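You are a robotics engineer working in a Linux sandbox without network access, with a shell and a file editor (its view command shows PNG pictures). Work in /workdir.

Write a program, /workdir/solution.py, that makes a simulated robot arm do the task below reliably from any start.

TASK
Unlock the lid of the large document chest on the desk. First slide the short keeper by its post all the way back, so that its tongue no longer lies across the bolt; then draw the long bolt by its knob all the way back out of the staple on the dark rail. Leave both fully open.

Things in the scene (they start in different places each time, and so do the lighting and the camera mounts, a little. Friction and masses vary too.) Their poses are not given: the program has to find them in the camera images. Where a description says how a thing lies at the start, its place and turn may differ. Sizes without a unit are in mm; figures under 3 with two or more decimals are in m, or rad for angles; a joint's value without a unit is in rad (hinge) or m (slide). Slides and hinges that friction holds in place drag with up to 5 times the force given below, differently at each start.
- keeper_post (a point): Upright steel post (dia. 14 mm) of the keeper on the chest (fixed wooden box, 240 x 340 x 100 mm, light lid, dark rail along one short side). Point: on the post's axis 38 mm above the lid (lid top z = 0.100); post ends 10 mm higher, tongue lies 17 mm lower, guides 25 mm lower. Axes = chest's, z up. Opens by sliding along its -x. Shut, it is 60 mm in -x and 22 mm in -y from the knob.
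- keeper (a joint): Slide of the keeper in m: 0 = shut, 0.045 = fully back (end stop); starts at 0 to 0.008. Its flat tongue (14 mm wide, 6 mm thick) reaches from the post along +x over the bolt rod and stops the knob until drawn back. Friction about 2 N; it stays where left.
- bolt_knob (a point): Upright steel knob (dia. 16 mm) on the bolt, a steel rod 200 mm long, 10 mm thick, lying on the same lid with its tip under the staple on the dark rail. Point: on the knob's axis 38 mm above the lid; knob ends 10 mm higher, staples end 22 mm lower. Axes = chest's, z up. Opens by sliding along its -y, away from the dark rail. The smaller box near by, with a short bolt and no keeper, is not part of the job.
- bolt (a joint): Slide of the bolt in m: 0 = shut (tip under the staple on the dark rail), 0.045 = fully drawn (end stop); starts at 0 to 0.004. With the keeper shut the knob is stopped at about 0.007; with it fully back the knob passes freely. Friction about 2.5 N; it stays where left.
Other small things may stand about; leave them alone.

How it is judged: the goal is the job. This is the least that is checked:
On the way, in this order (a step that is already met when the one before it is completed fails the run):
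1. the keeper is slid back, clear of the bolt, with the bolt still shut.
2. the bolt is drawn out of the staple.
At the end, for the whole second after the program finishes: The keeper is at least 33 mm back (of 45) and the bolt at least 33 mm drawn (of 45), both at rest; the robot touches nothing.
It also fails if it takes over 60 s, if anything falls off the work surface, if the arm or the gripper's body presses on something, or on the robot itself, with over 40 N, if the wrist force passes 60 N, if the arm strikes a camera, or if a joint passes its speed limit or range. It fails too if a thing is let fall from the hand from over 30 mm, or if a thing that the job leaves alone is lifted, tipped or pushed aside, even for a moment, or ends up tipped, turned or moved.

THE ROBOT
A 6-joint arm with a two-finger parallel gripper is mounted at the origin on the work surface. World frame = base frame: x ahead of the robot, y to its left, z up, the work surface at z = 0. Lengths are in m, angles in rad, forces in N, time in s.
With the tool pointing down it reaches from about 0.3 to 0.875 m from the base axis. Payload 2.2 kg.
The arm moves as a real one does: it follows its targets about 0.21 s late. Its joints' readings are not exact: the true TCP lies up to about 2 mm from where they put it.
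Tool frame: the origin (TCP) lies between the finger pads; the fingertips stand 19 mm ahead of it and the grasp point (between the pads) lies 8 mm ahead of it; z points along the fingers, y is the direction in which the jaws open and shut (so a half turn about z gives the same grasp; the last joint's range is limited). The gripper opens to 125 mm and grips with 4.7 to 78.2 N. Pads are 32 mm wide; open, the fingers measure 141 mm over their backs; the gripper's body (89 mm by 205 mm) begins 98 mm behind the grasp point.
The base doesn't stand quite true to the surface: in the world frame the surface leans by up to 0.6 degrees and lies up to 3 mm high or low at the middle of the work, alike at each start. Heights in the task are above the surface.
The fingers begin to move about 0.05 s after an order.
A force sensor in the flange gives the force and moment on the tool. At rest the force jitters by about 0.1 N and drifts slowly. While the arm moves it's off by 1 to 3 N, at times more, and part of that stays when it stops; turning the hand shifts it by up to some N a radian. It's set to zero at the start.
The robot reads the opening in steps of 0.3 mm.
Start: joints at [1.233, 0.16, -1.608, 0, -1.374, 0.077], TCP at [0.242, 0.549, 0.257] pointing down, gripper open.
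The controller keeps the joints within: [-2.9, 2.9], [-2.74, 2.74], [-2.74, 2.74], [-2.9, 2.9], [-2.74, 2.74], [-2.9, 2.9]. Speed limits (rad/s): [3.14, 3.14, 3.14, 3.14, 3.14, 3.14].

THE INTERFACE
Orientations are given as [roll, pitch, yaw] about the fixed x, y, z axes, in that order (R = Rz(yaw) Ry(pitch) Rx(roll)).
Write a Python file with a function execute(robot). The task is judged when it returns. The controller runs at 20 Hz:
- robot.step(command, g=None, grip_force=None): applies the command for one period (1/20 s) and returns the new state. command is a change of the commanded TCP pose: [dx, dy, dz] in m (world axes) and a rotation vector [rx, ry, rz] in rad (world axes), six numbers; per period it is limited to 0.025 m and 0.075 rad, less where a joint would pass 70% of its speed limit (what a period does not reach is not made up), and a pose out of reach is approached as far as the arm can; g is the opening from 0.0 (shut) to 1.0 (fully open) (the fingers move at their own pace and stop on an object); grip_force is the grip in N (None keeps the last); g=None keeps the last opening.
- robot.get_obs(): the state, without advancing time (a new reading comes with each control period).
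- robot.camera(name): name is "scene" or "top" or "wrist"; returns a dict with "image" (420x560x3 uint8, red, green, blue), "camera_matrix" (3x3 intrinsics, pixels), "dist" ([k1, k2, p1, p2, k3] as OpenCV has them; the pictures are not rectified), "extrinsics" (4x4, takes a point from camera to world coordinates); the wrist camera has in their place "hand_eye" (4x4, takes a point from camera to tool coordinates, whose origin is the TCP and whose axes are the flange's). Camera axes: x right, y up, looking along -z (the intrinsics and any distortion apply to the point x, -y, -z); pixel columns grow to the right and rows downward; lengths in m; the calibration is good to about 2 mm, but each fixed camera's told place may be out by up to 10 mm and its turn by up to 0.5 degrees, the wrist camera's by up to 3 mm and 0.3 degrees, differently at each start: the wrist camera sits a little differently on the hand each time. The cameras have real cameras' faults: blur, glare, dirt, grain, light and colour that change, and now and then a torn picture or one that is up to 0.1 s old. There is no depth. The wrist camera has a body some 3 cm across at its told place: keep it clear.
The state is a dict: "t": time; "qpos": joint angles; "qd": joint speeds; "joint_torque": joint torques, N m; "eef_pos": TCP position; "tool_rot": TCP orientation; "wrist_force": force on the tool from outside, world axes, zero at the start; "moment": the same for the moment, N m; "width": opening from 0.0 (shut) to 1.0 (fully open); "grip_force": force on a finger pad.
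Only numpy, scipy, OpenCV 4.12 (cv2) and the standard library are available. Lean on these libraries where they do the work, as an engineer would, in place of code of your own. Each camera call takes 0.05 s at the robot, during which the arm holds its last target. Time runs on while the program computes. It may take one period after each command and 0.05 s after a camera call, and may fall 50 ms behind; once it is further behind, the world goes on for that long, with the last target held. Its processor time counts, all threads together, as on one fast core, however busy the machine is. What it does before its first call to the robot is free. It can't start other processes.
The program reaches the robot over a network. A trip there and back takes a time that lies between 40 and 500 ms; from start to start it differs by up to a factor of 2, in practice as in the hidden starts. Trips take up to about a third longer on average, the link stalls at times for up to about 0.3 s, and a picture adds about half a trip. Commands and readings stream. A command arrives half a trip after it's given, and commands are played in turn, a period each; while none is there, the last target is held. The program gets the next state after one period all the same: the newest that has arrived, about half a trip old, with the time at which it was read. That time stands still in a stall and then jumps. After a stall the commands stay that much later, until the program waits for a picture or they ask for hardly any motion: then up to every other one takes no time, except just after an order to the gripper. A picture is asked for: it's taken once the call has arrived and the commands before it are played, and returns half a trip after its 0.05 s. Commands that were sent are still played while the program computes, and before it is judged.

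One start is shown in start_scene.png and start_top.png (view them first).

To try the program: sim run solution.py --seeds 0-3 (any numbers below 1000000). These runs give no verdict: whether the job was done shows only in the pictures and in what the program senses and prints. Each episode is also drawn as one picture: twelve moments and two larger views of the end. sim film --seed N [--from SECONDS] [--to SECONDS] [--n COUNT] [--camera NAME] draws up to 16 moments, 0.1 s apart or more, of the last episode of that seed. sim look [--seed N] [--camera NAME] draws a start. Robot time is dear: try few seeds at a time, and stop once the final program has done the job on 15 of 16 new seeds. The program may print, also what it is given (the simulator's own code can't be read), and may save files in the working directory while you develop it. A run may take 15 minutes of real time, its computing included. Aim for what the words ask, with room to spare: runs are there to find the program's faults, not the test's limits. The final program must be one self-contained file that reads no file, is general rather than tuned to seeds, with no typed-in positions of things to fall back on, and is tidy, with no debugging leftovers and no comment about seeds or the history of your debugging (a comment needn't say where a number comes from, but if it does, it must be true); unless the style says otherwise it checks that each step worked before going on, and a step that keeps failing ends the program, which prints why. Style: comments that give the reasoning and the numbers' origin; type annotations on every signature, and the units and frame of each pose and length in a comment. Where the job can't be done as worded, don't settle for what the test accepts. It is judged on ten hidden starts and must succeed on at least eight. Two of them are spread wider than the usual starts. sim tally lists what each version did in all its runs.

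View /workdir/start_scene.png

View /workdir/start_top.png

```bash
cd /workdir; ls -la; sim --help; sim run --help; sim look --help; sim film --help; python3 -V; nproc
```

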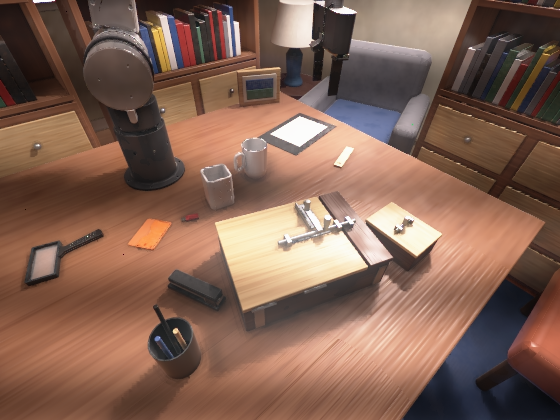

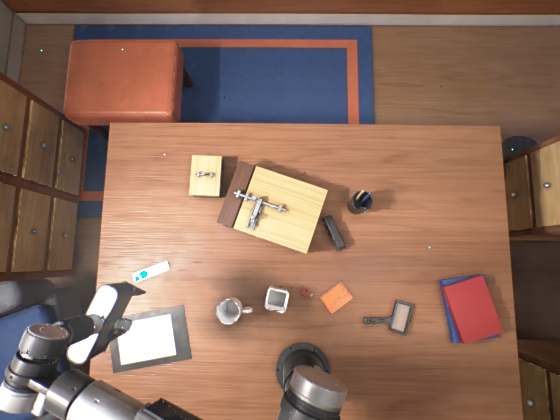

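```text
total 560
drwxr-xr-x  3 agent agent   4096 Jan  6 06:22 .
drwxr-xr-x 23 root  root    4096 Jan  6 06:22 ..
drwxr-xr-x  2 agent agent   4096 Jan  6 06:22 pics
-rw-r--r--  1 agent agent 313889 Jan  1  1970 start_scene.png
-rw-r--r--  1 agent agent 242997 Jan  1  1970 start_top.png
usage: sim [-h] {run,look,film,tally} ...

positional arguments:
  {run,look,film,tally}

options:
  -h, --help            show this help message and exit
usage: sim run [-h] [--seeds SEEDS] [--film] program

positional arguments:
  program

options:
  -h, --help     show this help message and exit
  --seeds SEEDS
  --film
usage: sim look [-h] [--seed SEED] [--camera CAMERA]

options:
  -h, --help       show this help message and exit
  --seed SEED
  --camera CAMERA
usage: sim film [-h] [--seed SEED] [--from START] [--to STOP] [--n N]
                [--camera CAMERA]

options:
  -h, --help       show this help message and exit
  --seed SEED
  --from START
  --to STOP
  --n N
  --camera CAMERA
Python 3.13.15
4
```

```bash
cd /workdir; for s in 1 2 3 4 5 6; do sim look --seed $s --camera top; done; sim look --seed 1 --camera wrist; sim look --seed 1; ls pics; python3 -c "import cv2, scipy, numpy; print(cv2.__version__, scipy.__version__, numpy.__version__)"; sim tally
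```

```text
picture: /workdir/pics/look_1.png
picture: /workdir/pics/look_2.png
picture: /workdir/pics/look_3.png
picture: /workdir/pics/look_4.png
picture: /workdir/pics/look_5.png
picture: /workdir/pics/look_6.png
picture: /workdir/pics/look_7.png
picture: /workdir/pics/look_8.png
look_1.png
look_2.png
look_3.png
look_4.png
look_5.png
look_6.png
look_7.png
look_8.png
4.12.0 1.16.1 2.3.5
no runs yet
```

```bash
cd /workdir; python3 -c "
import cv2,numpy as np
I=[cv2.imread(f'pics/look_{i}.png') for i in range(1,9)]
print([i.shape for i in I])
cv2.imwrite('m.png',np.vstack([np.hstack(I[0:3]),np.hstack(I[3:6]),np.hstack([I[6],I[7],I[7]*0])]))"
```

View /workdir/m.png

```text
[(420, 560, 3), (420, 560, 3), (420, 560, 3), (420, 560, 3), (420, 560, 3), (420, 560, 3), (420, 560, 3), (420, 560, 3)]
```

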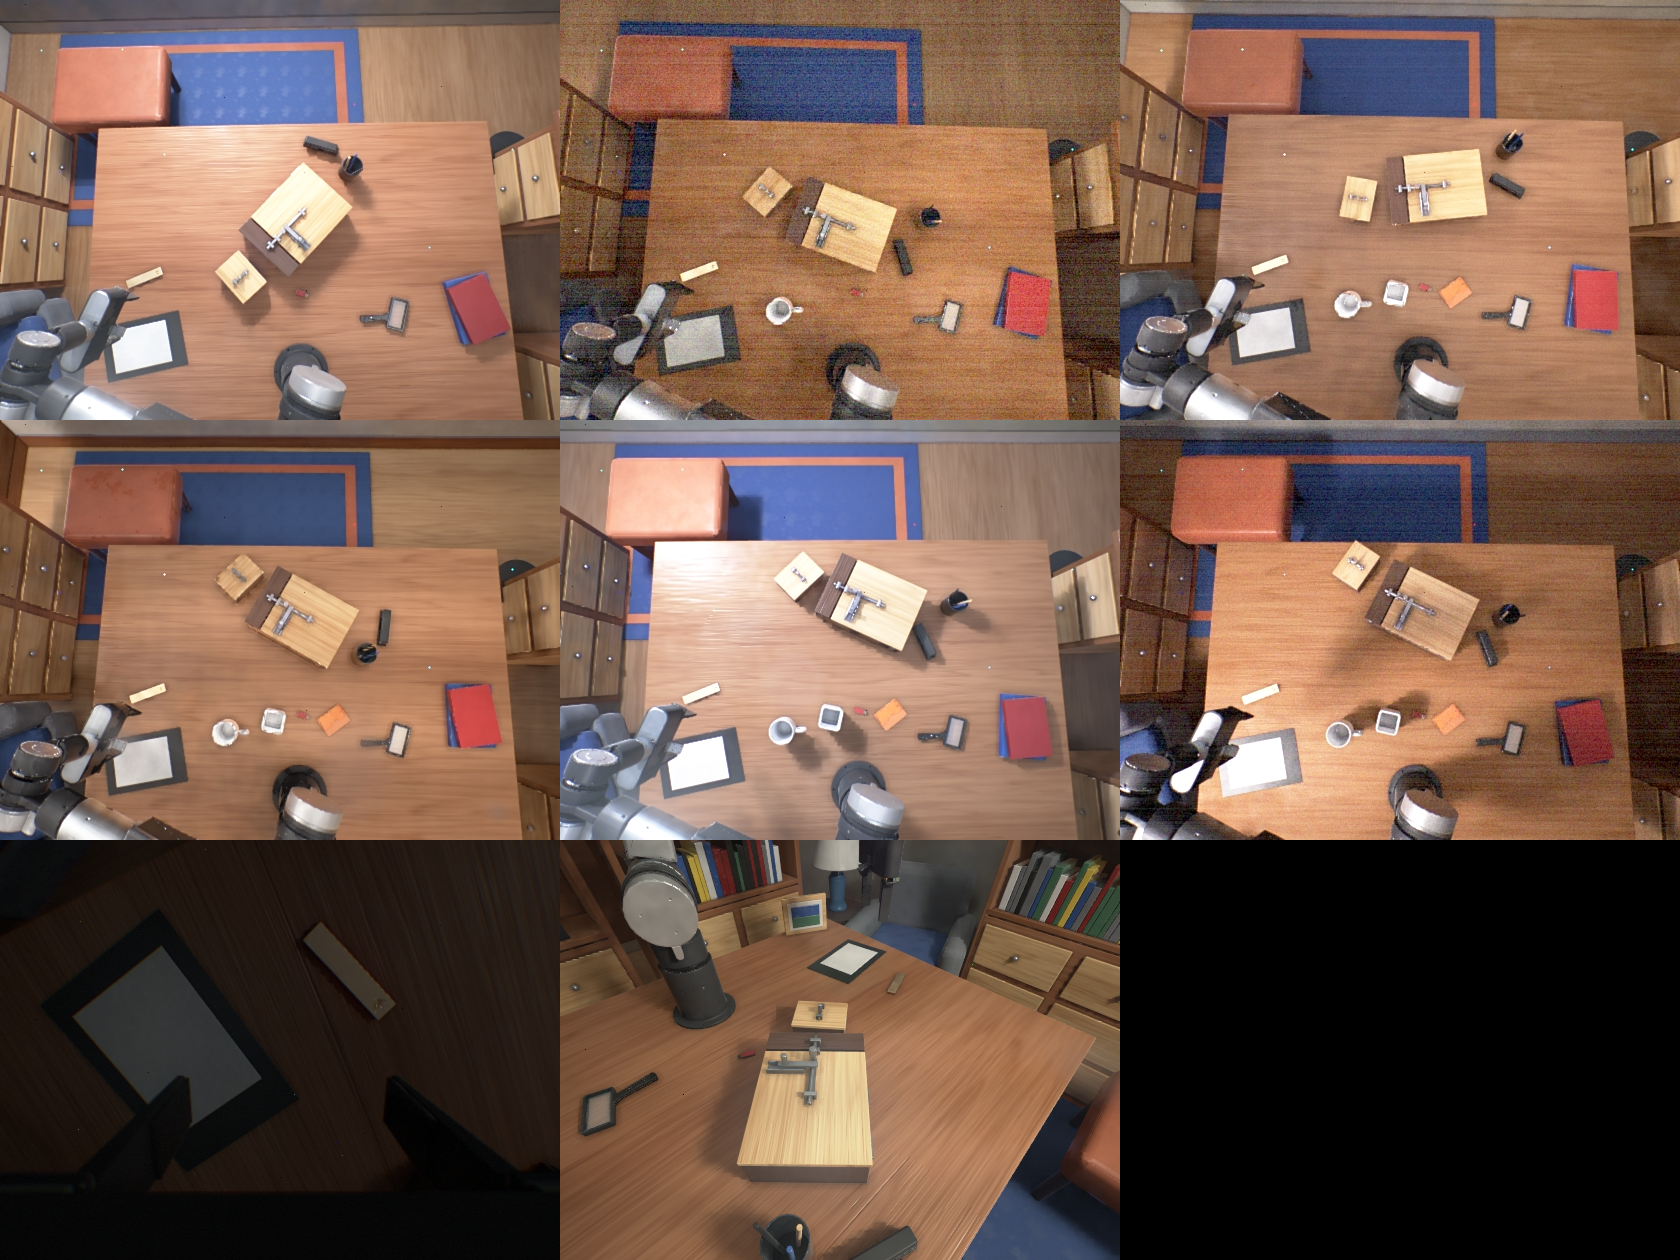

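```bash
cd /workdir; mkdir -p data; cat > probe.py <<'E'
import pickle, numpy as np
def execute(robot):
    np.set_printoptions(precision=4, suppress=True)
    o=robot.get_obs(); print(o)
    d={}
    for n in ("top","scene","wrist"):
        c=robot.camera(n); d[n]=c
        print(n,{k:v for k,v in c.items() if k!='image'}, robot.get_obs()['t'])
    pickle.dump((o,d),open('data/probe.pkl','wb'))
E
sim run probe.py --seeds 1; ls data pics
```

```text
seed 1: ran (2.12 s)
  peaks (forces smoothed over 0.04 s; joint_speed as a share of its limit): {'wrist_N': 0.16, 'joint_speed': 0.0}
  printed:
    {'t': 0.0, 'qpos': array([ 1.2328,  0.1601, -1.6079,  0.0026, -1.3737,  0.0767]), 'qd': array([-0.0001,  0.0004, -0.0029, -0.0001,  0.0038,  0.003 ]), 'joint_torque': array([ -0.3171, -44.0215,  33.9643,  -1.9457,   0.0195,   0.011 ]), 'eef_pos': array([0.2408, 0.5494, 0.2573]), 'tool_rot': array([-3.1391,  0.0003,  1.1556]), 'wrist_force': array([0., 0., 0.]), 'moment': array([0.0109, 0.0072, 0.0041]), 'grip_force': 0.0, 'width': 1.000775751759437}
    top {'camera_matrix': array([[339.9987,   0.    , 275.3963],
           [  0.    , 339.955 , 213.5687],
           [  0.    ,   0.    ,   1.    ]]), 'dist': array([-0.0498,  0.0519, -0.0003,  0.0008, -0.0152]), 'extrinsics': array([[-0.0199,  0.9899, -0.1404,  0.3922],
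           [-0.9997, -0.0215, -0.01  ,  0.0815],
           [-0.0129,  0.1401,  0.99  ,  1.3037],
           [ 0.    ,  0.    ,  0.    ,  1.    ]])} 0.1917
    scene {'camera_matrix': array([[290.6167,   0.    , 279.5   ],
           [  0.    , 290.6167, 209.5   ],
           [  0.    ,   0.    ,   1.    ]]), 'dist': array([0.0016, 0.    , 0.    , 0.    , 0.    ]), 'extrinsics': array([[ 0.6946, -0.5191,  0.4981,  0.8741],
           [ 0.7194,  0.493 , -0.4893, -0.2206],
           [ 0.0084,  0.6982,  0.7159,  0.6043],
           [ 0.    ,  0.    ,  0.    ,  1.    ]])} 0.4583
    wrist {'camera_matrix': array([[339.9987,   0.    , 275.3963],
           [  0.    , 339.955 , 213.5687],
           [  0.    ,   0.    ,   1.    ]]), 'dist': array([-0.0498,  0.0519, -0.0003,  0.0008, -0.0152]), 'hand_eye': array([[ 0.    ,  0.9676,  0.2527,  0.0826],
           [ 1.    , -0.0004,  0.0013, -0.009 ],
           [ 0.0013,  0.2527, -0.9676, -0.1864],
           [ 0.    ,  0.    ,  0.    ,  1.    ]])} 0.75
1 run
data:
probe.pkl

pics:
look_1.png
look_2.png
look_3.png
look_4.png
look_5.png
look_6.png
look_7.png
look_8.png
```

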